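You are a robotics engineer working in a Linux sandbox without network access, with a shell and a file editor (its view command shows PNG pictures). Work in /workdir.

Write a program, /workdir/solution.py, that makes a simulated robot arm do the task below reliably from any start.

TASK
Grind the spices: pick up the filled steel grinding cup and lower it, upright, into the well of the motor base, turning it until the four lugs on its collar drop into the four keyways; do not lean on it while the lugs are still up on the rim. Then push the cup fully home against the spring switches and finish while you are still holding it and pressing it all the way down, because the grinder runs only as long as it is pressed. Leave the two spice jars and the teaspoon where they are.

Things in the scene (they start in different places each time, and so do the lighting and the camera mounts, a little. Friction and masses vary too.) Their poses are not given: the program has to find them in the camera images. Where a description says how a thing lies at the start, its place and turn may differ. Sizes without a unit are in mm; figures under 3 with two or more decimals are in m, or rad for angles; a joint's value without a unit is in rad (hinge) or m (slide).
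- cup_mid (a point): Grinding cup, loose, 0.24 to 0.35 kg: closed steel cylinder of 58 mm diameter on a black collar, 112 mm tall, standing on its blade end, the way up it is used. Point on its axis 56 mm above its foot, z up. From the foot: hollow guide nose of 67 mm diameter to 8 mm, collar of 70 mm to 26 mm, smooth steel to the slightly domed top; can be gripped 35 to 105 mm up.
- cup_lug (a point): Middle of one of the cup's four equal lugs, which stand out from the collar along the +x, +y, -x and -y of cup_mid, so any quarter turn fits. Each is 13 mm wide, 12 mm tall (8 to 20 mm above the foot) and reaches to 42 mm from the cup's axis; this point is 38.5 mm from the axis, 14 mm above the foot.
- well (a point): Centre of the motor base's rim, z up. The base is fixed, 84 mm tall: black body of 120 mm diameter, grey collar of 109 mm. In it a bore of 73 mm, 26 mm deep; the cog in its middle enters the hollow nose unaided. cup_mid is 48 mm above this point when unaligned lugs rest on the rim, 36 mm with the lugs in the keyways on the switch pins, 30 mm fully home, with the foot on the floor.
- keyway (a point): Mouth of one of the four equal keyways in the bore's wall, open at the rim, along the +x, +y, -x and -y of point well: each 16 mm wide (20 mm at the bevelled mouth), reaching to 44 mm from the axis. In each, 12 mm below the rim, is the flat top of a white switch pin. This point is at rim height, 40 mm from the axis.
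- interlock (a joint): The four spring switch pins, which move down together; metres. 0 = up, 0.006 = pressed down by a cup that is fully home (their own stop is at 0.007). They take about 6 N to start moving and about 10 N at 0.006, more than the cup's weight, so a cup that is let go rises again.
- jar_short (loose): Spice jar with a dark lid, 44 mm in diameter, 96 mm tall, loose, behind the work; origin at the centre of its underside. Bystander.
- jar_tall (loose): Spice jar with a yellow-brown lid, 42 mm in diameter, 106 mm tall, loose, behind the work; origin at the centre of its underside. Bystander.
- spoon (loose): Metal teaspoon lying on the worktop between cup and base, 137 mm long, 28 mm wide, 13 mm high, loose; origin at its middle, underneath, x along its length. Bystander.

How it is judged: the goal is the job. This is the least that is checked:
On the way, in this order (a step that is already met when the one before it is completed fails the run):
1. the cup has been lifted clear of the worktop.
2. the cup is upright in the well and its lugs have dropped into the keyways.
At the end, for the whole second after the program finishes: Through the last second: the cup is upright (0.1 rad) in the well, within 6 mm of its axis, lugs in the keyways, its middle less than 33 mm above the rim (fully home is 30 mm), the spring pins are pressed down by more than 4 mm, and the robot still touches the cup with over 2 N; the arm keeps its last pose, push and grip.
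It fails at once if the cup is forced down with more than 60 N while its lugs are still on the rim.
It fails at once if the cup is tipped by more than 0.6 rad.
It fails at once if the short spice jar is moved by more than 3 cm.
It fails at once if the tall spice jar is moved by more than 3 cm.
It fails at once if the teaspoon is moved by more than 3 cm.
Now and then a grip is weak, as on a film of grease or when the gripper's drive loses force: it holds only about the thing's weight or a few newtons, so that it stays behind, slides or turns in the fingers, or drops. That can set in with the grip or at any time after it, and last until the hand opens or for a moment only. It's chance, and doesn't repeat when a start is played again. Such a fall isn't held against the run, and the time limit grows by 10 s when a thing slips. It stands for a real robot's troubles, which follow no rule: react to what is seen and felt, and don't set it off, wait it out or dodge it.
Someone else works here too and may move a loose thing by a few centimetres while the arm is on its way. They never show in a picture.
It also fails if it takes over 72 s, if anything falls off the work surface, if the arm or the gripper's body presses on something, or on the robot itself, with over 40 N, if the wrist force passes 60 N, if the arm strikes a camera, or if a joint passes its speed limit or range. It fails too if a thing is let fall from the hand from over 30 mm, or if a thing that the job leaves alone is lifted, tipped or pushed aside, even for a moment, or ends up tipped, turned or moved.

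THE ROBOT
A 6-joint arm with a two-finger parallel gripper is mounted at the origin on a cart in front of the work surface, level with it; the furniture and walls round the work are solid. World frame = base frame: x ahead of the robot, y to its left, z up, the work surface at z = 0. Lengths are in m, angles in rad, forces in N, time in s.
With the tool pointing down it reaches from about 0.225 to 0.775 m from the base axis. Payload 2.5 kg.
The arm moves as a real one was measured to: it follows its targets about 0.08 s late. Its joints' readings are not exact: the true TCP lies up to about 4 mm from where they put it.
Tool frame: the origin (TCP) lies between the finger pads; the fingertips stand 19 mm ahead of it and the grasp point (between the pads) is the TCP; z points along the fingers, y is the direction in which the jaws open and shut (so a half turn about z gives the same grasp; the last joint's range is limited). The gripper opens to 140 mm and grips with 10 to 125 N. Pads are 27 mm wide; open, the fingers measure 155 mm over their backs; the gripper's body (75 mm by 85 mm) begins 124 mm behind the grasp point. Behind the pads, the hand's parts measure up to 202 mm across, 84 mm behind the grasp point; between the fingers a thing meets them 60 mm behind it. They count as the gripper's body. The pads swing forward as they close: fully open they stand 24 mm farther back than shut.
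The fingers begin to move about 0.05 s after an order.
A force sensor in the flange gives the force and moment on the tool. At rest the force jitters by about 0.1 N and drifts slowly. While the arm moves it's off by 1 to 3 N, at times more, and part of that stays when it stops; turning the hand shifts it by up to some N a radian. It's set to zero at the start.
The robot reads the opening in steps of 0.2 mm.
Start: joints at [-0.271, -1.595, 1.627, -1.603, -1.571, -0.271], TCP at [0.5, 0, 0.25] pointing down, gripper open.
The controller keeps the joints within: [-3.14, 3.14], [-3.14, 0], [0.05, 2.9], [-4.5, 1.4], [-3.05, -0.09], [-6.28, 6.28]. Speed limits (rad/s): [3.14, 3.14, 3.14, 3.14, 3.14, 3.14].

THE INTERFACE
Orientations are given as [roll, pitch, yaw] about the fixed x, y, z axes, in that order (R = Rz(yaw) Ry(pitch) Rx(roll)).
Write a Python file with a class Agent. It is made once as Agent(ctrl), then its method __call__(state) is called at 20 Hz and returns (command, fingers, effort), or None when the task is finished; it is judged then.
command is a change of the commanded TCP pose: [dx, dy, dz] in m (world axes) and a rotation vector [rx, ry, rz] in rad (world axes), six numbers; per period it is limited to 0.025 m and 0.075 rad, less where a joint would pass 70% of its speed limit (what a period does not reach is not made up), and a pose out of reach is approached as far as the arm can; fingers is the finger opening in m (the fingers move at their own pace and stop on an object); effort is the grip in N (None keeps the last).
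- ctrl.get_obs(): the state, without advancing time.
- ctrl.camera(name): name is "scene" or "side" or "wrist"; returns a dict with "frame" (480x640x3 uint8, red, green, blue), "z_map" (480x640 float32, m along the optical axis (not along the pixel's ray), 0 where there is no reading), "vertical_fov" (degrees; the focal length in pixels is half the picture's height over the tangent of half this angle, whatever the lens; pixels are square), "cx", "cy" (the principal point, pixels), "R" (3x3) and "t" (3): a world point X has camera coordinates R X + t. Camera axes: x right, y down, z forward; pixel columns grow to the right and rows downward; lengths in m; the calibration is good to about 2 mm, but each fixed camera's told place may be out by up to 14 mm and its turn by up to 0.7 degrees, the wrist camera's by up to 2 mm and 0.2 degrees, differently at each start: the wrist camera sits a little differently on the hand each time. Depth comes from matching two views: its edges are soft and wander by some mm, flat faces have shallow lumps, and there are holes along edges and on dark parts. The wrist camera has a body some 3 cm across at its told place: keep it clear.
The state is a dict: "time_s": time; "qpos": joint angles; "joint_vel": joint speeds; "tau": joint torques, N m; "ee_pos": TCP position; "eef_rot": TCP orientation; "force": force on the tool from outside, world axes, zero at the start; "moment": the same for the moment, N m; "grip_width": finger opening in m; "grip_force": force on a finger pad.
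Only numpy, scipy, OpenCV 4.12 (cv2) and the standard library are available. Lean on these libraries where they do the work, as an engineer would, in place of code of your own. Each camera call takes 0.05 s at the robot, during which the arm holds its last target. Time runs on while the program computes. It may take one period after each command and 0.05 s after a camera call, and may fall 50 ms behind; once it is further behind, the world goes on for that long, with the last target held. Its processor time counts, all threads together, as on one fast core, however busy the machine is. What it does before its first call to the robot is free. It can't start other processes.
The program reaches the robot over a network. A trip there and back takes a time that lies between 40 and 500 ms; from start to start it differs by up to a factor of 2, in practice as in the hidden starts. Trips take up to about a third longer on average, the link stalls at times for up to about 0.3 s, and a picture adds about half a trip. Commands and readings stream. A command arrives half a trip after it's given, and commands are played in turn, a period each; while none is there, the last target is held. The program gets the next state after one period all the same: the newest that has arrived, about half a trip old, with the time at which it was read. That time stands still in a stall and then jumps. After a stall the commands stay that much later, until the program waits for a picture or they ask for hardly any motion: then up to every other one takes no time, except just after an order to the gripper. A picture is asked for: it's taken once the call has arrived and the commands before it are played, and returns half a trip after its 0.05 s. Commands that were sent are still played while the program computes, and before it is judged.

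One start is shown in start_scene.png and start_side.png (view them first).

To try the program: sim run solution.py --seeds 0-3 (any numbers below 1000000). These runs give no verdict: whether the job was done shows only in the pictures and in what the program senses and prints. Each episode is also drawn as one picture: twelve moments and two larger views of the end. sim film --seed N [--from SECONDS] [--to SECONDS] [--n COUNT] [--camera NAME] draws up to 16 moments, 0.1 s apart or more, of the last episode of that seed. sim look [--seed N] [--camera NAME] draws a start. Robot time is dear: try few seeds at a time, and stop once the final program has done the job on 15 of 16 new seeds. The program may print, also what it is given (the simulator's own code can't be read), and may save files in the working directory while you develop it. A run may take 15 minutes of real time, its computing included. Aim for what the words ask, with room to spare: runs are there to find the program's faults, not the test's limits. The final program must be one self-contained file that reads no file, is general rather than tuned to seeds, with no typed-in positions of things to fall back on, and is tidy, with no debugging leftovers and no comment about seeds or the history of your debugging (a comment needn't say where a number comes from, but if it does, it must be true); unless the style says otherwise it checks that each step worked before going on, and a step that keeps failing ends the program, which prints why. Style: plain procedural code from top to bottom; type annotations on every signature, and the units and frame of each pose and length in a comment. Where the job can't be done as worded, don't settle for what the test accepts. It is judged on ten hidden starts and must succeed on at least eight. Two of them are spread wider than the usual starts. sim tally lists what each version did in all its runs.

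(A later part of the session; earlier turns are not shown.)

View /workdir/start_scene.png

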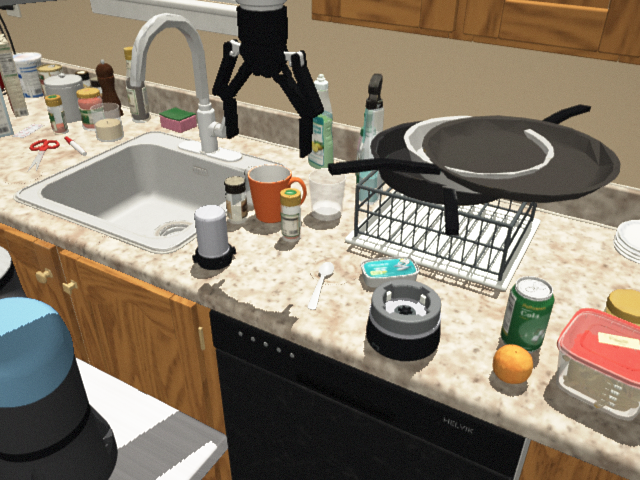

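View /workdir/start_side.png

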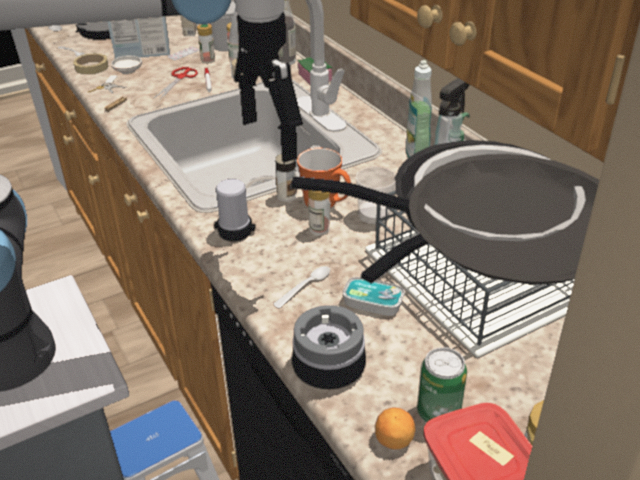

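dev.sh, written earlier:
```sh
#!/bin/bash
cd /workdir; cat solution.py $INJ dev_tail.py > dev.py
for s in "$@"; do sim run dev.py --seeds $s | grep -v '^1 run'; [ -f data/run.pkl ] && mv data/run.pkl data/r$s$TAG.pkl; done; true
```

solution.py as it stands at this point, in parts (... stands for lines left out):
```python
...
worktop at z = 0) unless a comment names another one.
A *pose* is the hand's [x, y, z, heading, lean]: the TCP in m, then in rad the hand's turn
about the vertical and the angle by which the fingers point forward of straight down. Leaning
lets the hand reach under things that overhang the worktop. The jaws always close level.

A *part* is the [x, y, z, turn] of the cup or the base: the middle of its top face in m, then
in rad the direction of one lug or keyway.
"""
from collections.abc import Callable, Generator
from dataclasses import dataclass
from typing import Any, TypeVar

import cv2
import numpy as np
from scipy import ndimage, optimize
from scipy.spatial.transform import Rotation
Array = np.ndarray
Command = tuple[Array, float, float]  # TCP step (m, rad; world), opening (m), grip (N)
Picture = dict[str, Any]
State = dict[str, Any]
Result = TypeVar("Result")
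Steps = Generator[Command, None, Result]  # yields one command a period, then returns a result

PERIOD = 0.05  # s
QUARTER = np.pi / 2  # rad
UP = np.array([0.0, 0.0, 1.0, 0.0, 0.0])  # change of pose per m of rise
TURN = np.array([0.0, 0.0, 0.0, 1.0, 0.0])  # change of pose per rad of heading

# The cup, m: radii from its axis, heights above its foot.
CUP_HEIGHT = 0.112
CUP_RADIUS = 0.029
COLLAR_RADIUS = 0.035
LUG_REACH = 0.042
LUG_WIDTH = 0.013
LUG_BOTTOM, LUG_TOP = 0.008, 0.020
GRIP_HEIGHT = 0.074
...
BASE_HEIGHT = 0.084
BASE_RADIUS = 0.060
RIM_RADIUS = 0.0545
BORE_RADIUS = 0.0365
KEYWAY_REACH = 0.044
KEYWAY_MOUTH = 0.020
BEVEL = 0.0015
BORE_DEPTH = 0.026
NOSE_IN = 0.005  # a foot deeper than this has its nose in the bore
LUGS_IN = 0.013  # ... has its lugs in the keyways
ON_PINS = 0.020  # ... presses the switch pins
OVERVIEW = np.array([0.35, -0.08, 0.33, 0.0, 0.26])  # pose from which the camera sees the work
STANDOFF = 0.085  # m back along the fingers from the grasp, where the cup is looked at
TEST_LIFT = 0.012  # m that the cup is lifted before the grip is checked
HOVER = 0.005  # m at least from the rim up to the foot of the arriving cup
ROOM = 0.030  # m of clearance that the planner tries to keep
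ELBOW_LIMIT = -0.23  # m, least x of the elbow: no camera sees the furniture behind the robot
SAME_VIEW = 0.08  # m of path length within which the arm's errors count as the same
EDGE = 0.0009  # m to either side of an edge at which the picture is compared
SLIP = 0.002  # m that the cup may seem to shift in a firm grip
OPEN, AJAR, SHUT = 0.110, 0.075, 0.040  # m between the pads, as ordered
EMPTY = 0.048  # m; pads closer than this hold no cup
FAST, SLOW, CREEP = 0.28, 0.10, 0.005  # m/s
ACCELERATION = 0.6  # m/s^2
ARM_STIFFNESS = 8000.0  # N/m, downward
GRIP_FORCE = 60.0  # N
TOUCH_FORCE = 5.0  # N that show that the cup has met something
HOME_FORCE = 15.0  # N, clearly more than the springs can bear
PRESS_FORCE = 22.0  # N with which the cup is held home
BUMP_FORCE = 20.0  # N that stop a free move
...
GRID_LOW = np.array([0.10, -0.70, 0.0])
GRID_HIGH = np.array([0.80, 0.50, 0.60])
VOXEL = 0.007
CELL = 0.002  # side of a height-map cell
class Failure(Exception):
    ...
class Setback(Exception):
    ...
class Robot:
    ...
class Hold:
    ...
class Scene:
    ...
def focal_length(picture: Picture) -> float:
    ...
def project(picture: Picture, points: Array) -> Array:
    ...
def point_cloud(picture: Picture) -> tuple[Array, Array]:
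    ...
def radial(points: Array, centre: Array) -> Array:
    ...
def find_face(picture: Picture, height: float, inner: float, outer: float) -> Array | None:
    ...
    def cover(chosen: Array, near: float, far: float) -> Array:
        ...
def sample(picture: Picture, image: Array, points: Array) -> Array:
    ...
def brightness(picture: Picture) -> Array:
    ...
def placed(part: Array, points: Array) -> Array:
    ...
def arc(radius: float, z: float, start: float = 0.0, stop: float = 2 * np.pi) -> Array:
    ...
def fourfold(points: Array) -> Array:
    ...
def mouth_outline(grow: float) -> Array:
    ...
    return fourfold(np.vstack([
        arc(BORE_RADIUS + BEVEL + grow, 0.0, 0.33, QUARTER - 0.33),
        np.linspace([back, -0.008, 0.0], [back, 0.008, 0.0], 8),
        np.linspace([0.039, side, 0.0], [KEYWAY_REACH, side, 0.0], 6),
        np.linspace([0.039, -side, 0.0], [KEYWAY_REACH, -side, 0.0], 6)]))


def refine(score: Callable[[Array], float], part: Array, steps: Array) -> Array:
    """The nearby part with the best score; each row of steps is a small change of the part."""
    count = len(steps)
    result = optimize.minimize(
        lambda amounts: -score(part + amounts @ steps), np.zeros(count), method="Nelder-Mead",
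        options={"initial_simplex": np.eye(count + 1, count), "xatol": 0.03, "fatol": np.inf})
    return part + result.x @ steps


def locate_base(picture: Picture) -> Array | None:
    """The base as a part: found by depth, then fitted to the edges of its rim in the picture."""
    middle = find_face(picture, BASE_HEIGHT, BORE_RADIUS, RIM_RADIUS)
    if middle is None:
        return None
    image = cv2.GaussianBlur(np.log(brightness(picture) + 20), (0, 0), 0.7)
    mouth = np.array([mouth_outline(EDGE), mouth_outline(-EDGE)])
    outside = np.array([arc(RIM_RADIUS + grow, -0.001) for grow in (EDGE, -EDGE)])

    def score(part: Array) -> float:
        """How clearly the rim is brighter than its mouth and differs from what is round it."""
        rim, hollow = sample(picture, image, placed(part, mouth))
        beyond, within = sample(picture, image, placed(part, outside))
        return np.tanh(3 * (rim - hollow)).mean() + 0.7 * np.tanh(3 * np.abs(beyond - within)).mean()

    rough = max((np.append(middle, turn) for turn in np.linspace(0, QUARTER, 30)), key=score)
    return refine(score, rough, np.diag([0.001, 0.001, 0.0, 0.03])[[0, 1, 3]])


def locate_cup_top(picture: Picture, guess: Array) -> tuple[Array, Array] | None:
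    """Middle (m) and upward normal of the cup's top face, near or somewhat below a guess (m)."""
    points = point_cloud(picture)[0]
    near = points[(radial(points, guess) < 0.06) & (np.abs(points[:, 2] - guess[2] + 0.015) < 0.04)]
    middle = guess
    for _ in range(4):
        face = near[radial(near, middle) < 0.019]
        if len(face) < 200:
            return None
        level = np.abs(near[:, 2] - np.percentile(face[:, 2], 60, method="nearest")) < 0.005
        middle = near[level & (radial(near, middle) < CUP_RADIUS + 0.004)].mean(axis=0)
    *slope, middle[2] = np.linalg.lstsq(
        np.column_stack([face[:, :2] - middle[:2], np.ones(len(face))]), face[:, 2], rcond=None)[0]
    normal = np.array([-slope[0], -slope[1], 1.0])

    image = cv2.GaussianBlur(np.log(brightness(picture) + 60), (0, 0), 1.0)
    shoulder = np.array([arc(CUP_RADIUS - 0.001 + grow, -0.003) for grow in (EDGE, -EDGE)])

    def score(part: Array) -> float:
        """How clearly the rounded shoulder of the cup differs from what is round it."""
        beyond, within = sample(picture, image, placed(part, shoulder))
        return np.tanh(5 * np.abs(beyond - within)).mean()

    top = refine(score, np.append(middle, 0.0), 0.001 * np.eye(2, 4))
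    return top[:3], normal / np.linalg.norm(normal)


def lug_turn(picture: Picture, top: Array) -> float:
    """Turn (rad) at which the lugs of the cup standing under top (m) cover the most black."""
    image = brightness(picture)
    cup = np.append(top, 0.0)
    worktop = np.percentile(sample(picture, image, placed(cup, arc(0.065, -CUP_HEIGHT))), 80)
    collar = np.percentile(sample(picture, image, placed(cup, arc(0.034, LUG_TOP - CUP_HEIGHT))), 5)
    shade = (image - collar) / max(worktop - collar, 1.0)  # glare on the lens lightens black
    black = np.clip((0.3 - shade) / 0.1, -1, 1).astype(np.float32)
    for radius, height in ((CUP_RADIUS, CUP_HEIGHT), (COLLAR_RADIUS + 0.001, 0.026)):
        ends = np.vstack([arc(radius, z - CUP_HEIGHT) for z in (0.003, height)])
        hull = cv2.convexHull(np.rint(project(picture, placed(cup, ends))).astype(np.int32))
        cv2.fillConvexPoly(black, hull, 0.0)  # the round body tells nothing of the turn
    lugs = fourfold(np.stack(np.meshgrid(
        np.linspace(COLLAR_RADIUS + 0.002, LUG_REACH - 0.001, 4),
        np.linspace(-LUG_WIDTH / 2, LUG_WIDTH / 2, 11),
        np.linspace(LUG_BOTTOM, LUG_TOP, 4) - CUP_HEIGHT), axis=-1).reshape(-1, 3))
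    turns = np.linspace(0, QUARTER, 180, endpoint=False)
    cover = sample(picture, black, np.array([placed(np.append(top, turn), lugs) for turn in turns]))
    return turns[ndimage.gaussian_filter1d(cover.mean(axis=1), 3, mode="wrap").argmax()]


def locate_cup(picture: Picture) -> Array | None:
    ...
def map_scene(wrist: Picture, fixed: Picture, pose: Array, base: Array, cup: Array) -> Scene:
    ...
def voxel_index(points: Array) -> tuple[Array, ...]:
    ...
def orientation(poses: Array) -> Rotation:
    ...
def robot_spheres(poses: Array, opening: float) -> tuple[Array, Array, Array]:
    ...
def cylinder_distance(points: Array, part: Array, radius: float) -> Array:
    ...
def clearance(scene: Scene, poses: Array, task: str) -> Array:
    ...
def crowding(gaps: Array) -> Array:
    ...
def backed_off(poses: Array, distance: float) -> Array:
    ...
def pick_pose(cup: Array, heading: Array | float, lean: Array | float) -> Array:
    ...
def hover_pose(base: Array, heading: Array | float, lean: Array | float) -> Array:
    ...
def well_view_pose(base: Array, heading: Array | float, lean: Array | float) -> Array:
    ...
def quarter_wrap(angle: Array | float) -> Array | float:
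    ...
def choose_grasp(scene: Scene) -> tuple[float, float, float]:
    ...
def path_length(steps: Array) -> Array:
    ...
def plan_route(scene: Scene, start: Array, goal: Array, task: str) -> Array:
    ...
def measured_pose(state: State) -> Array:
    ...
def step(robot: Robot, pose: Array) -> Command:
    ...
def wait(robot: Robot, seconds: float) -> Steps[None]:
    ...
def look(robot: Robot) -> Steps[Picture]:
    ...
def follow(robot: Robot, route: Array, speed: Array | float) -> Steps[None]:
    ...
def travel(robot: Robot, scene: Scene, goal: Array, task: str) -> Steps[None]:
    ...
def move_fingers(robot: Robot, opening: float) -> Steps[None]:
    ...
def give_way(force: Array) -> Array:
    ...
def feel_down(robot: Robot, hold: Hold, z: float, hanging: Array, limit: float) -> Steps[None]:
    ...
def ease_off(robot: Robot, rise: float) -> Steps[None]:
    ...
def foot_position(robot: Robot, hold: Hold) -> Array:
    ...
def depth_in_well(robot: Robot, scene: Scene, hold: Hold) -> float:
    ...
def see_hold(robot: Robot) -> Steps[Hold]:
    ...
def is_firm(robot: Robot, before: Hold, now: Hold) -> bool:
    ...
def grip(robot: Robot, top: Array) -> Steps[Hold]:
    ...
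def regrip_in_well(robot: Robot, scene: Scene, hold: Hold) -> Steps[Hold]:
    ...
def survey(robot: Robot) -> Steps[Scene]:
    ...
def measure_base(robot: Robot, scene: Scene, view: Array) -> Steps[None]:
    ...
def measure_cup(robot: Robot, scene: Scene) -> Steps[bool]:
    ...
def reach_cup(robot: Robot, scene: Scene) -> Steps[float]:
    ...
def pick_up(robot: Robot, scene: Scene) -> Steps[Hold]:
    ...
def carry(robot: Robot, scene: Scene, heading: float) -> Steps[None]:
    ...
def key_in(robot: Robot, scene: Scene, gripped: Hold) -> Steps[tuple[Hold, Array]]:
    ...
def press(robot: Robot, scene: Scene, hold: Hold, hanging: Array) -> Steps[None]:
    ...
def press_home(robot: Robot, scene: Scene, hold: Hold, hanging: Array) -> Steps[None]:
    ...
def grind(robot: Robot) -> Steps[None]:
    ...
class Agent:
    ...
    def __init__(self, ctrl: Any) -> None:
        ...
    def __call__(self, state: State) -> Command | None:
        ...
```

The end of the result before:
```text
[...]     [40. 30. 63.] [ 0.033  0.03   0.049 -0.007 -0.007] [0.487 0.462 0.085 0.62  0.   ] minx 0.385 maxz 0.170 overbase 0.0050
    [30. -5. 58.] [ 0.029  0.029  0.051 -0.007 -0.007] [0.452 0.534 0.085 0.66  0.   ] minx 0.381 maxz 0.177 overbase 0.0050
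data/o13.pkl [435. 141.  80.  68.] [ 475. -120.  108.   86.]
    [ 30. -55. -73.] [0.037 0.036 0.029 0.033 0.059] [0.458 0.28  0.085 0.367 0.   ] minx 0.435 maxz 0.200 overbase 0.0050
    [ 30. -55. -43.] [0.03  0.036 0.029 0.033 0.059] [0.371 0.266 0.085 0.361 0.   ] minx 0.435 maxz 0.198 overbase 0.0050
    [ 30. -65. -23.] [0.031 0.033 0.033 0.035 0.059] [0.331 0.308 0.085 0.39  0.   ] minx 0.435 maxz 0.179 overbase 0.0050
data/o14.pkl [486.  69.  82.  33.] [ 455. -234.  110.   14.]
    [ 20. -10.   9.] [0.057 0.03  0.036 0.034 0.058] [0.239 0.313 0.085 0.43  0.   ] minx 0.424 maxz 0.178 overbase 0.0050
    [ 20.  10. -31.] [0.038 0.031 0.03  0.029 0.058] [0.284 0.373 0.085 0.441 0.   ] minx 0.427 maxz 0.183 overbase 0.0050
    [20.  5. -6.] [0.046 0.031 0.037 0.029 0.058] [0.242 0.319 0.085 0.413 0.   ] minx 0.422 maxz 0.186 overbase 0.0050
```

```bash
cd /workdir; cat > a7.py <<'E'
from solution import *
import pickle,glob
np.set_printoptions(precision=2,suppress=True,linewidth=200)
for f in sorted(glob.glob('data/c*')):
    d=pickle.load(open(f,'rb')); print(f)
    for k in ('over','cup','at','closed','lift'):
        p=d[k]; c=locate_cup(p) if k!='lift' else c; t,n=locate_cup_top(p,c)
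        P=point_cloud(p)[0]; out=[]
        for band in (.005,.008):
            q=P[(radial(P,t)<.034)&(abs(P[:,2]-t[2])<band)]
            h=cv2.convexHull(((q-t)[:,:2]*1000).astype(np.float32)); m=cv2.moments(h)
            out.append(np.r_[t[:2]*1000+[m['m10']/m['m00'],m['m01']/m['m00']],np.sqrt(m['m00']/np.pi)])
        fr=p['frame'].astype(np.float32); im=cv2.GaussianBlur((fr[...,0]-fr[...,2])/(fr.sum(2)+30),(0,0),.8)
        def sc(v):
            a,b=sample(p,im,placed(np.r_[t[:2]+v[:2]/1000,t[2],0],np.array([arc(v[2]/1000+g,-.004) for g in (.001,-.001)]))); return -np.clip(a-b,-.06,.06).mean()
        r=optimize.minimize(sc,[0,0,28.7],method='Nelder-Mead',options={'initial_simplex':np.eye(4,3)*.6+[0,0,28.7]}).x
        print('  ',k,'rgb',t[:2]*1000,'hull',*out,'chroma',r+np.r_[t[:2]*1000,0],'tcp',p['st']['ee_pos'][:2]*1000)
E
python3 a7.py
```

```text
data/c00.pkl
   over rgb [468.57  48.63] hull [466.73  49.28  26.06] [466.94  49.58  26.75] chroma [467.16  49.89  28.63] tcp [350.01 -80.01]
   cup rgb [469.12  48.12] hull [468.98  49.32  26.38] [469.11  49.51  26.66] chroma [468.18  49.66  28.78] tcp [437.93  49.02]
   at rgb [469.73  50.57] hull [469.41  50.28  26.51] [469.39  50.4   26.6 ] chroma [469.68  49.12  28.84] tcp [469.01  49.01]
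   closed rgb [470.63  48.86] hull [469.14  49.74  28.27] [469.33  49.89  28.54] chroma [469.9   47.76  28.39] tcp [469.19  49.03]
   lift rgb [469.89  49.5 ] hull [468.7   50.1   28.34] [468.55  50.16  28.71] chroma [469.65  47.7   28.46] tcp [468.78  49.04]
data/c02.pkl
   over rgb [555.42  19.8 ] hull [554.52  20.66  26.09] [555.15  20.89  26.99] chroma [555.12  21.29  28.74] tcp [350.   -80.03]
   cup rgb [572.92  11.59] hull [572.16  12.55  26.58] [572.26  12.56  26.83] chroma [572.49  13.11  28.58] tcp [523.94  21.03]
   at rgb [574.29  13.14] hull [573.21  13.56  26.94] [573.19  13.67  27.14] chroma [573.29  12.36  29.04] tcp [571.01  13.01]
   closed rgb [573.94  13.34] hull [572.94  14.16  28.29] [572.95  13.91  28.53] chroma [573.56  14.5   28.13] tcp [571.18  13.08]
   lift rgb [575.39  13.17] hull [574.62  13.99  28.38] [574.41  14.02  28.72] chroma [575.24  11.81  28.7 ] tcp [570.73  13.05]
data/c06.pkl
   over rgb [596.39  15.97] hull [595.43  16.57  25.71] [595.66  16.66  26.54] chroma [597.35  17.96  28.1 ] tcp [350.01 -80.03]
   cup rgb [598.92  18.6 ] hull [599.12  17.45  26.33] [599.2   17.55  26.46] chroma [599.69  15.15  30.34] tcp [594.47 -11.96]
   at rgb [600.04  19.55] hull [599.75  18.44  26.66] [599.64  18.26  26.84] chroma [600.39  18.24  28.66] tcp [599.01  17.  ]
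   closed rgb [600.08  19.16] hull [598.89  18.09  28.25] [598.91  18.06  28.65] chroma [600.45  18.42  28.42] tcp [599.16  16.92]
   lift rgb [599.94  19.26] hull [598.47  18.24  28.27] [598.58  18.26  28.46] chroma [600.22  18.4   28.5 ] tcp [598.85  17.  ]
data/c07.pkl
   over rgb [ 467.33 -322.12] hull [ 465.98 -323.85   25.74] [ 466.   -324.33   27.02] chroma [ 466.12 -323.64   28.86] tcp [350.01 -80.  ]
   cup rgb [ 467.93 -323.22] hull [ 466.76 -323.59   26.36] [ 466.59 -323.47   26.86] chroma [ 467.83 -323.24   28.21] tcp [ 422.5 -325. ]
   at rgb [ 468.73 -323.23] hull [ 467.96 -323.91   26.74] [ 467.93 -323.75   26.96] chroma [ 468.09 -323.05   28.35] tcp [ 467.01 -322.99]
   closed rgb [ 468.04 -321.17] hull [ 467.46 -321.43   28.48] [ 467.54 -321.38   28.82] chroma [ 468.07 -322.61   28.98] tcp [ 467.12 -323.19]
   lift rgb [ 467.53 -320.82] hull [ 467.21 -321.21   28.47] [ 467.7  -320.83   29.33] chroma [ 468.61 -320.55   28.55] tcp [ 466.85 -322.86]
```

```bash
cd /workdir; cat > ed.py <<'E'
s=open('/workdir/solution.py').read()
def rep(o,n):
    global s
    assert s.count(o)==1,(s.count(o),o)
    s=s.replace(o,n); open('/workdir/solution.py','w').write(s)
def cut(a,b,n):
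    i=s.index(a); j=s.index(b,i); rep(s[i:j],n)
E
python3 - <<'E'
from ed import *
cut("        middle = near[level &","def lug_turn",'''        outline = near[level & (radial(near, middle) < CUP_RADIUS + 0.005), :2] - middle[:2]
        moments = cv2.moments(cv2.convexHull((1000 * outline).astype(np.float32)))  # mm
        middle = middle[:2] + np.array([moments["m10"], moments["m01"]]) / max(moments["m00"], 1) / 1000
    *slope, height = np.linalg.lstsq(
        np.column_stack([face[:, :2] - middle, np.ones(len(face))]), face[:, 2], rcond=None)[0]
    normal = np.array([-slope[0], -slope[1], 1.0])
    return np.append(middle, height), normal / np.linalg.norm(normal)


''')
cut("def refine(","def locate_base","")
cut("    def score(part: Array)","def locate_cup_top",'''    def misfit(guess: Array) -> float:
        """Least where a rim at [x, y, turn] is brighter than its mouth and unlike its surround."""
        part = np.insert(guess, 2, middle[2])
        rim, hollow = sample(picture, image, placed(part, mouth))
        beyond, within = sample(picture, image, placed(part, outside))
        return -np.tanh(3 * (rim - hollow)).mean() - 0.7 * np.tanh(3 * np.abs(beyond - within)).mean()

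    rough = min((np.append(middle[:2], turn) for turn in np.linspace(0, QUARTER, 30)), key=misfit)
    fit = optimize.minimize(misfit, rough, method="Nelder-Mead",
                            options={"initial_simplex": rough + np.eye(4, 3) * [0.001, 0.001, 0.03]})
    return np.insert(fit.x, 2, middle[2])


''')
rep("import Callable, Generator","import Generator")
E
./dev.sh 0 3 6
```

```text
seed 0: stopped at 2.46 s: the program stopped with an error, or used up its computing time (2.46 s, 0.24 s of it while the program computed)
  peaks (forces smoothed over 0.04 s; joint_speed as a share of its limit): {'wrist_N': 1.15, 'joint_speed': 0.25}
  printed:
    Traceback (most recent call last):
      File "/workdir/dev.py", line 817, in __call__
        _L['log'].append((st,s.robot.pose)); r=super().__call__(st)
                                               ~~~~~~~~~~~~~~~~^^^^
      File "/workdir/dev.py", line 786, in __call__
        return next(self.commands, None)
      File "/workdir/dev.py", line 755, in grind
        for attempt in range(TRIES):
                             ^^^^^
    NameError: name 'TRIES' is not defined
    1.7 survey [ 439.9 -277.2   81.8   45.8] [466.6  49.7 109.8   1.5]
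seed 0 drawn, picture: /workdir/pics/film_36_0.png
seed 3: stopped at 2.28 s: the program stopped with an error, or used up its computing time (2.28 s, 0.23 s of it while the program computed)
  peaks (forces smoothed over 0.04 s; joint_speed as a share of its limit): {'wrist_N': 1.54, 'joint_speed': 0.25}
  printed:
    Traceback (most recent call last):
      File "/workdir/dev.py", line 817, in __call__
        _L['log'].append((st,s.robot.pose)); r=super().__call__(st)
                                               ~~~~~~~~~~~~~~~~^^^^
      File "/workdir/dev.py", line 786, in __call__
        return next(self.commands, None)
      File "/workdir/dev.py", line 755, in grind
        for attempt in range(TRIES):
                             ^^^^^
    NameError: name 'TRIES' is not defined
    1.6 survey [434.4  80.5  82.7   7.6] [ 511.4 -259.8  110.5   83. ]
seed 3 drawn, picture: /workdir/pics/film_37_3.png
seed 6: stopped at 2.31 s: the program stopped with an error, or used up its computing time (2.31 s, 0.24 s of it while the program computed)
  peaks (forces smoothed over 0.04 s; joint_speed as a share of its limit): {'wrist_N': 2.18, 'joint_speed': 0.25}
  printed:
    Traceback (most recent call last):
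      File "/workdir/dev.py", line 817, in __call__
        _L['log'].append((st,s.robot.pose)); r=super().__call__(st)
                                               ~~~~~~~~~~~~~~~~^^^^
      File "/workdir/dev.py", line 786, in __call__
        return next(self.commands, None)
      File "/workdir/dev.py", line 755, in grind
        for attempt in range(TRIES):
                             ^^^^^
    NameError: name 'TRIES' is not defined
    1.7 survey [ 436.8 -272.7   82.2   78.5] [595.3  16.4 108.9  25.5]
seed 6 drawn, picture: /workdir/pics/film_38_6.png
```

```bash
cd /workdir; python3 - <<'E'
from ed import *
rep("PERIOD = 0.05  # s\n","PERIOD = 0.05  # s\nTRIES = 4  # times a step is tried before the program gives up\n")
E
cat > lint.py <<'E'
import dis,builtins,solution,types,re
src=open('solution.py').read()
def walk(c):
    for i in dis.get_instructions(c):
        if i.opname=='LOAD_GLOBAL' and not hasattr(solution,i.argval) and not hasattr(builtins,i.argval): print('undefined',i.argval)
    for k in c.co_consts:
        if isinstance(k,types.CodeType): walk(k)
walk(compile(src,'s','exec'))
print('unused',[n for n in vars(solution) if n[0]!='_' and len(re.findall(r'\b%s\b'%n,src))<2],'long',[i+1 for i,l in enumerate(src.split('\n')) if len(l)>105])
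E
python3 lint.py; ./dev.sh 0 3
```

```text
unused ['Agent'] long []
seed 0: ran (27.2 s, 1.12 s of it while the program computed)
  peaks (forces smoothed over 0.04 s; joint_speed as a share of its limit): {'wrist_N': 24.64, 'joint_speed': 0.26}
  printed:
    1.7 survey [ 439.9 -277.2   81.8   45.8] [466.6  49.7 109.8   1.5]
    4.7 measure_base [ 441.2 -277.8   82.3   46. ] from [-20.8  20. ]
    7.2 measure_cup [468.7  49.7 109.9   1. ] from [25. 20.]
    9.0 measure_cup [469.6  50.2 110.3   1. ] from [25. 20.]
    10.5 see_hold [-0.9  1.7 37.7] [ -0.9   1.7 -74.3] depth 84.0 F [-6.   0.5  5.9] grip 60
    11.4 see_hold [-0.9  1.2 37.7] [ -0.9   1.2 -74.3] depth 72.5 F [-4.1 -0.4 -2.7] grip 60
    14.2 see_hold [-1.   1.6 37.7] [ -1.    1.6 -74.3] depth -24.4 F [ 2.2 -0.3 -1.8] grip 60
    21.6 see_hold [-0.9  1.6 37.7] [ -0.9   1.6 -74.3] depth 17.5 F [ 4.1  0.  -2.4] grip 60
    25.7 see_hold [-1.   1.4 37.7] [ -1.    1.4 -74.3] depth 26.1 F [-1.7  4.5 16.5] grip 62
    The cup is 26.1 mm down the well, pressed with 18 N.
    Done: the cup is held fully home.
seed 0 drawn, picture: /workdir/pics/film_39_0.png
seed 3: ran (29.7 s, 1.32 s of it while the program computed)
  peaks (forces smoothed over 0.04 s; joint_speed as a share of its limit): {'wrist_N': 19.3, 'joint_speed': 0.56}; upsets: ['grinder_cup was moved 25 mm at 6.7 s']
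  printed:
    1.6 survey [434.4  80.5  82.7   7.6] [ 511.4 -259.8  110.5   83. ]
    5.3 measure_base [438.2  80.1  86.3   8.8] from [-90.4  40. ]
    8.4 measure_cup [ 500.  -238.6  110.5   82. ] from [-15.  40.]
    The cup has moved; planning again.
       tight travel 18
    10.0 measure_cup [ 500.4 -238.8  110.6   82.5] from [-10.  30.]
    11.7 measure_cup [ 501.2 -239.   111.1   82.5] from [-10.  30.]
    13.0 see_hold [-0.7  0.9 37.7] [ -0.7   0.9 -74.3] depth 87.2 F [-1.1  0.3  2.6] grip 60
    13.9 see_hold [-1.   1.3 37.7] [ -1.    1.3 -74.3] depth 76.0 F [ 0.1 -0.3 -4.2] grip 60
    17.1 see_hold [-0.8  1.2 37.7] [ -0.8   1.2 -74.3] depth -24.3 F [-0.1 -1.7 -3.5] grip 60
    23.6 see_hold [-1.1  0.8 37.7] [ -1.1   0.8 -74.3] depth 17.4 F [ 0.7 -1.6 -3.1] grip 60
    28.3 see_hold [-1.   0.8 37.8] [ -1.    0.8 -74.2] depth 27.0 F [-5.6  2.6 16.3] grip 62
    The cup is 27.0 mm down the well, pressed with 20 N.
    Done: the cup is held fully home.
seed 3 drawn, picture: /workdir/pics/film_40_3.png
```

View /workdir/pics/film_40_3.png

```bash
cd /workdir; cat > tr.py <<'E'
import pickle,sys,numpy as np
np.set_printoptions(precision=1,suppress=True,linewidth=200)
d=pickle.load(open('data/r%s.pkl'%sys.argv[1],'rb')); a,b,k=map(float,sys.argv[2:5])
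for st,p in [x for x in d['log'] if a<=x[0]['time_s']<=b][::int(k)]: print('%.2f'%st['time_s'],(p[:3]-d['base'][:3])*1000,(st['ee_pos']-d['base'][:3])*1000,'F',st['force'],'w %.1f g %.0f'%(st['grip_width']*1000,st['grip_force']))
E
python3 tr.py 0 14 30 4; echo; python3 tr.py 3 23 30 3
```

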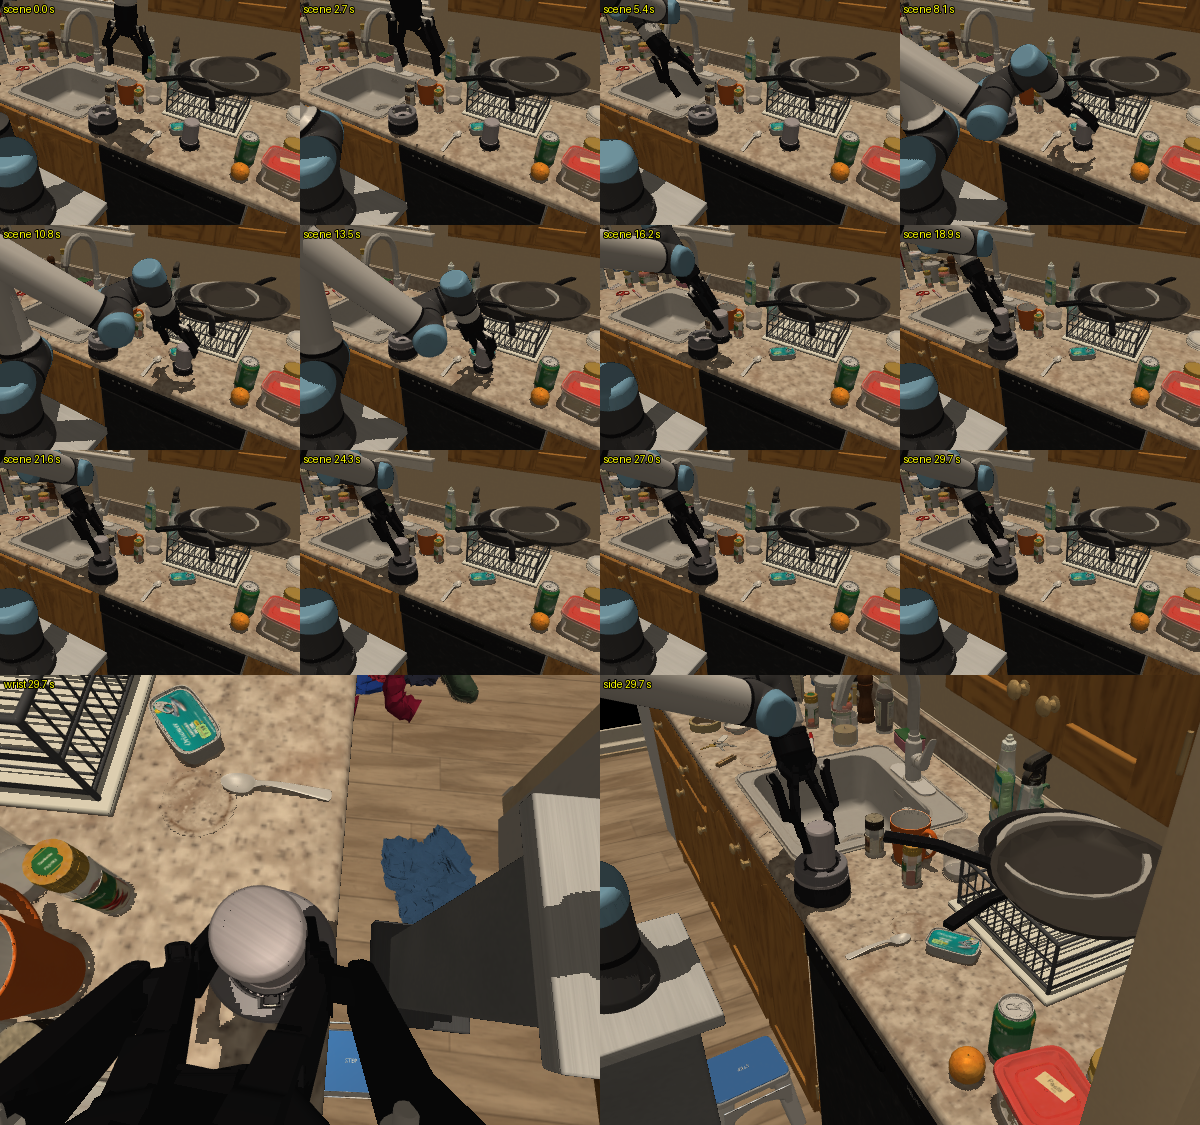

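```text
14.30 [ 0.  -0.1 98.3] [-0.1  0.1 98.7] F [ 2.3 -0.2 -2. ] w 56.4 g 60
14.53 [ 0.3 -1.4 82.9] [-0.1  0.1 98.7] F [ 2.  -0.4 -1.8] w 56.4 g 60
14.72 [ 0.4 -1.8 78.3] [ 0.  -0.3 95. ] F [ 2.2 -1.1 -1.1] w 56.4 g 60
14.93 [ 0.4 -1.8 78.3] [ 0.1 -1.4 79.8] F [ 3.  -1.5 -3.4] w 56.4 g 60
15.09 [ 0.4 -1.8 78.1] [ 0.2 -1.6 78. ] F [ 2.4 -0.7 -1.7] w 56.4 g 60
15.33 [ 0.4 -1.8 77.1] [ 0.2 -1.7 78. ] F [ 2.5 -0.8 -1.8] w 56.4 g 60
15.52 [ 0.4 -1.8 76.3] [ 0.2 -1.7 77.3] F [ 1.9 -1.3 -1.9] w 56.4 g 60
15.72 [ 0.4 -1.8 75.5] [ 0.2 -1.7 76.4] F [ 3.  -0.9 -1.9] w 56.4 g 60
15.93 [ 0.4 -1.8 74.6] [ 0.2 -1.7 75.7] F [ 2.7 -0.5 -2.4] w 56.4 g 60
16.13 [ 0.4 -1.8 73.8] [ 0.2 -1.7 74.8] F [ 2.5 -0.6 -2. ] w 56.4 g 60
16.32 [ 0.4 -1.8 73. ] [ 0.2 -1.7 74. ] F [ 2.3 -0.7 -1.7] w 56.4 g 60
16.50 [ 0.4 -1.8 72.5] [ 0.2 -1.7 73.3] F [ 2.7 -0.5 -2.1] w 56.4 g 60
16.73 [ 0.4 -1.8 71.5] [ 0.2 -1.7 72.5] F [ 2.6 -0.3 -2.3] w 56.4 g 60
16.91 [ 0.4 -1.8 70.6] [ 0.2 -1.7 71.7] F [ 3.1 -0.9 -2. ] w 56.4 g 60
17.12 [ 0.4 -1.8 69.7] [ 0.2 -1.7 70.7] F [ 2.8 -0.9 -1.6] w 56.4 g 60
17.32 [ 0.4 -1.8 68.9] [ 0.2 -1.7 69.9] F [ 2.6 -1.  -2.3] w 56.4 g 60
17.50 [ 0.4 -1.8 68. ] [ 0.2 -1.7 69.1] F [ 2.4 -1.7 -2.2] w 56.4 g 60
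17.72 [ 0.4 -1.8 67.3] [ 0.2 -1.7 68.3] F [ 1.9 -0.8 -2.6] w 56.4 g 60
17.93 [ 0.4 -1.8 66.5] [ 0.2 -1.7 67.5] F [ 2.3 -0.8 -2.4] w 56.4 g 60
18.12 [ 0.4 -1.8 65.7] [ 0.2 -1.7 66.8] F [ 2.9 -0.8 -2. ] w 56.4 g 60
18.31 [ 0.4 -1.8 64.9] [ 0.2 -1.7 66. ] F [ 2.6 -1.4 -1.9] w 56.4 g 60
18.50 [ 0.4 -1.8 64.2] [ 0.2 -1.7 65.3] F [ 2.6 -1.6 -1.8] w 56.4 g 60
18.73 [ 0.4 -1.8 63.5] [ 0.2 -1.7 64.5] F [ 2.5 -1.  -2. ] w 56.4 g 60
18.93 [ 0.4 -1.8 62.8] [ 0.3 -1.6 63.7] F [ 3.5 -0.8 -1.4] w 56.4 g 60
19.12 [ 0.4 -1.8 61.9] [ 0.4 -1.6 63.1] F [ 3.9 -0.4 -1.1] w 56.4 g 60
19.32 [ 0.4 -1.8 61.2] [ 0.4 -1.6 62.3] F [ 3.8 -0.1 -1.6] w 56.4 g 60
19.52 [ 0.4 -1.8 60.5] [ 0.4 -1.5 61.6] F [ 4.1 -0.4 -1.4] w 56.4 g 60
19.73 [ 0.4 -1.8 59.8] [ 0.4 -1.5 60.7] F [ 4.   0.2 -0.7] w 56.4 g 60
19.90 [ 0.4 -1.8 58.9] [ 0.4 -1.5 60.1] F [ 3.6  0.2 -1. ] w 56.4 g 60
20.10 [ 0.4 -1.8 58.4] [ 0.4 -1.5 59.4] F [ 3.9  0.3 -0.7] w 56.4 g 60
20.32 [ 0.4 -1.8 57.5] [ 0.4 -1.5 58.6] F [ 4.   0.2 -0.7] w 56.4 g 60
20.52 [ 0.4 -1.8 56.8] [ 0.4 -1.5 57.8] F [ 4.4 -0.  -0.9] w 56.4 g 60
20.71 [ 0.4 -1.8 56.3] [ 0.4 -1.5 57. ] F [ 4.5  0.5 -1.4] w 56.4 g 60
20.89 [ 0.4 -1.8 57.1] [ 0.4 -1.5 56.3] F [ 4.1 -0.1 -0.9] w 56.4 g 60
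21.12 [ 0.4 -1.8 57.1] [ 0.3 -1.4 56.3] F [ 3.9  0.2 -2.9] w 56.4 g 60
21.80 [ 0.4 -1.8 56.1] [ 0.3 -1.5 56.8] F [ 4.   0.2 -2.6] w 56.4 g 60
21.94 [ 0.4 -1.8 55.1] [ 0.4 -1.5 56.6] F [ 3.8  0.8 -0.6] w 56.4 g 60
22.15 [ 0.4 -1.8 54.1] [ 0.4 -1.5 55.7] F [ 3.5  0.6 -1. ] w 56.4 g 60
22.39 [ 0.4 -1.8 53.1] [ 0.4 -1.5 54.7] F [ 3.8  0.4 -1. ] w 56.4 g 60
22.61 [ 0.4 -1.8 52.1] [ 0.5 -1.6 54.4] F [2.3 1.9 2.9] w 56.4 g 60
22.80 [ 0.4 -1.8 51.5] [ 0.6 -1.6 53.8] F [1.9 3.1 5.2] w 56.4 g 60
23.00 [ 0.4 -1.8 50.6] [ 0.6 -1.6 52.9] F [1.4 2.8 6.4] w 56.4 g 60
23.20 [ 0.4 -1.7 49.8] [ 0.7 -1.6 52. ] F [0.9 3.2 6.8] w 56.4 g 61
23.41 [ 0.4 -1.7 49. ] [ 0.7 -1.6 51.1] F [0.8 3.4 7.4] w 56.4 g 61
23.61 [ 0.4 -1.7 48.1] [ 0.7 -1.6 50.3] F [0.9 3.4 7.7] w 56.4 g 61
23.81 [ 0.4 -1.6 47.8] [ 0.7 -1.6 49.6] F [0.6 3.4 8.3] w 56.4 g 61
23.98 [ 0.4 -1.6 47.5] [ 0.7 -1.6 48.8] F [0.4 3.3 8.4] w 56.4 g 61
24.06 [ 0.4 -1.6 47.2] [ 0.7 -1.6 48.5] F [0.5 3.4 8.2] w 56.4 g 61
24.41 [ 0.4 -1.5 47. ] [ 0.8 -1.6 48.3] F [-1.9  5.6 13.2] w 56.4 g 61
24.59 [ 0.3 -1.4 46.9] [ 0.9 -1.6 48.2] F [-5.1  8.3 19.8] w 56.4 g 62
24.81 [ 0.2 -1.3 46.9] [ 0.9 -1.6 48.2] F [-6.4  8.8 21.2] w 56.4 g 62
25.00 [ 0.1 -1.2 46.9] [ 0.8 -1.6 48.2] F [-5.2  7.8 20.1] w 56.4 g 62
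25.18 [ 0.  -1.1 46.9] [ 0.8 -1.5 48.2] F [-3.6  6.3 18.4] w 56.4 g 62

23.05 [-1.1 -1.  57.2] [-1.3 -0.9 55.9] F [ 0.6 -2.2 -3.3] w 55.9 g 60
23.20 [-1.1 -1.  57.2] [-1.3 -0.9 56.5] F [ 0.7 -1.8 -3.4] w 55.9 g 60
23.68 [-1.1 -1.  56.4] [-1.3 -0.9 56.9] F [ 1.  -1.9 -3.5] w 55.9 g 60
23.86 [-1.1 -1.  55.7] [-1.3 -0.9 56.6] F [ 0.7 -1.5 -3.3] w 55.9 g 60
24.00 [-1.1 -1.  54.9] [-1.3 -0.9 55.9] F [ 0.6 -1.8 -3. ] w 55.9 g 60
24.16 [-1.1 -1.  54.2] [-1.3 -0.9 55.1] F [ 0.4 -2.1 -3.5] w 55.9 g 60
24.28 [-1.1 -1.  53.4] [-1.3 -0.9 54.5] F [ 0.4 -1.7 -3.1] w 55.9 g 60
24.45 [-1.1 -1.  52.7] [-1.3 -0.9 53.7] F [-0.3 -1.3 -1.3] w 55.9 g 60
24.58 [-1.1 -1.  51.9] [-1.2 -0.9 53.4] F [-2.6  0.6  3.9] w 55.9 g 61
24.76 [-1.1 -1.  51.2] [-1.2 -0.8 52.6] F [-3.1  0.4  4.6] w 55.9 g 61
24.89 [-1.1 -1.  50.4] [-1.2 -0.8 52. ] F [-3.3  0.9  4.6] w 55.9 g 61
25.04 [-1.1 -0.9 49.7] [-1.2 -0.8 51.3] F [-3.3  1.9  5.6] w 55.9 g 61
25.21 [-1.1 -0.9 48.9] [-1.2 -0.8 50.6] F [-3.6  1.4  6.3] w 55.9 g 61
25.32 [-1.1 -0.9 48.5] [-1.2 -0.8 50. ] F [-3.6  1.6  6.6] w 55.9 g 61
25.51 [-1.2 -0.9 48.3] [-1.2 -0.8 49.1] F [-3.7  1.6  7.4] w 55.9 g 61
25.63 [-1.2 -0.9 48.1] [-1.2 -0.8 48.8] F [-3.6  1.5  7.2] w 55.9 g 61
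25.80 [-1.2 -0.8 47.9] [-1.2 -0.7 48.6] F [-3.6  1.8  7.4] w 55.9 g 61
25.95 [-1.2 -0.8 47.7] [-1.2 -0.7 48.4] F [-3.5  1.8  7.4] w 55.9 g 61
26.11 [-1.3 -0.8 47.5] [-1.2 -0.7 48.2] F [-3.6  1.6  7.5] w 55.9 g 61
26.24 [-1.3 -0.8 47.3] [-1.2 -0.7 48.1] F [-3.9  1.6  7.5] w 55.9 g 61
26.40 [-1.3 -0.8 47.1] [-1.2 -0.7 47.8] F [-3.5  1.7  7.9] w 55.9 g 61
26.56 [-1.3 -0.7 46.9] [-1.2 -0.7 47.6] F [-3.5  1.6  7.7] w 55.9 g 61
26.69 [-1.3 -0.7 46.7] [-1.2 -0.7 47.5] F [-3.1  1.8  7.9] w 55.9 g 61
26.81 [-1.4 -0.7 46.6] [-1.2 -0.7 47.4] F [-3.9  2.1  9.8] w 55.9 g 61
27.00 [-1.4 -0.7 46.4] [-1.2 -0.6 47.3] F [-5.3  2.7 13. ] w 55.9 g 62
27.14 [-1.4 -0.6 46.3] [-1.2 -0.6 47.3] F [-6.1  3.5 14.9] w 55.9 g 62
27.30 [-1.5 -0.6 46.3] [-1.2 -0.6 47.2] F [-7.   3.6 16.4] w 55.9 g 62
27.45 [-1.6 -0.5 46.3] [-1.3 -0.6 47.2] F [-6.9  3.7 16.9] w 55.9 g 62
27.58 [-1.6 -0.5 46.2] [-1.3 -0.5 47.2] F [-6.3  3.3 16.8] w 55.9 g 62
27.73 [-1.7 -0.5 46.2] [-1.3 -0.5 47.2] F [-6.   2.8 16.7] w 55.9 g 62
27.91 [-1.7 -0.5 46.2] [-1.3 -0.5 47.2] F [-5.6  2.5 16.5] w 55.9 g 62
```

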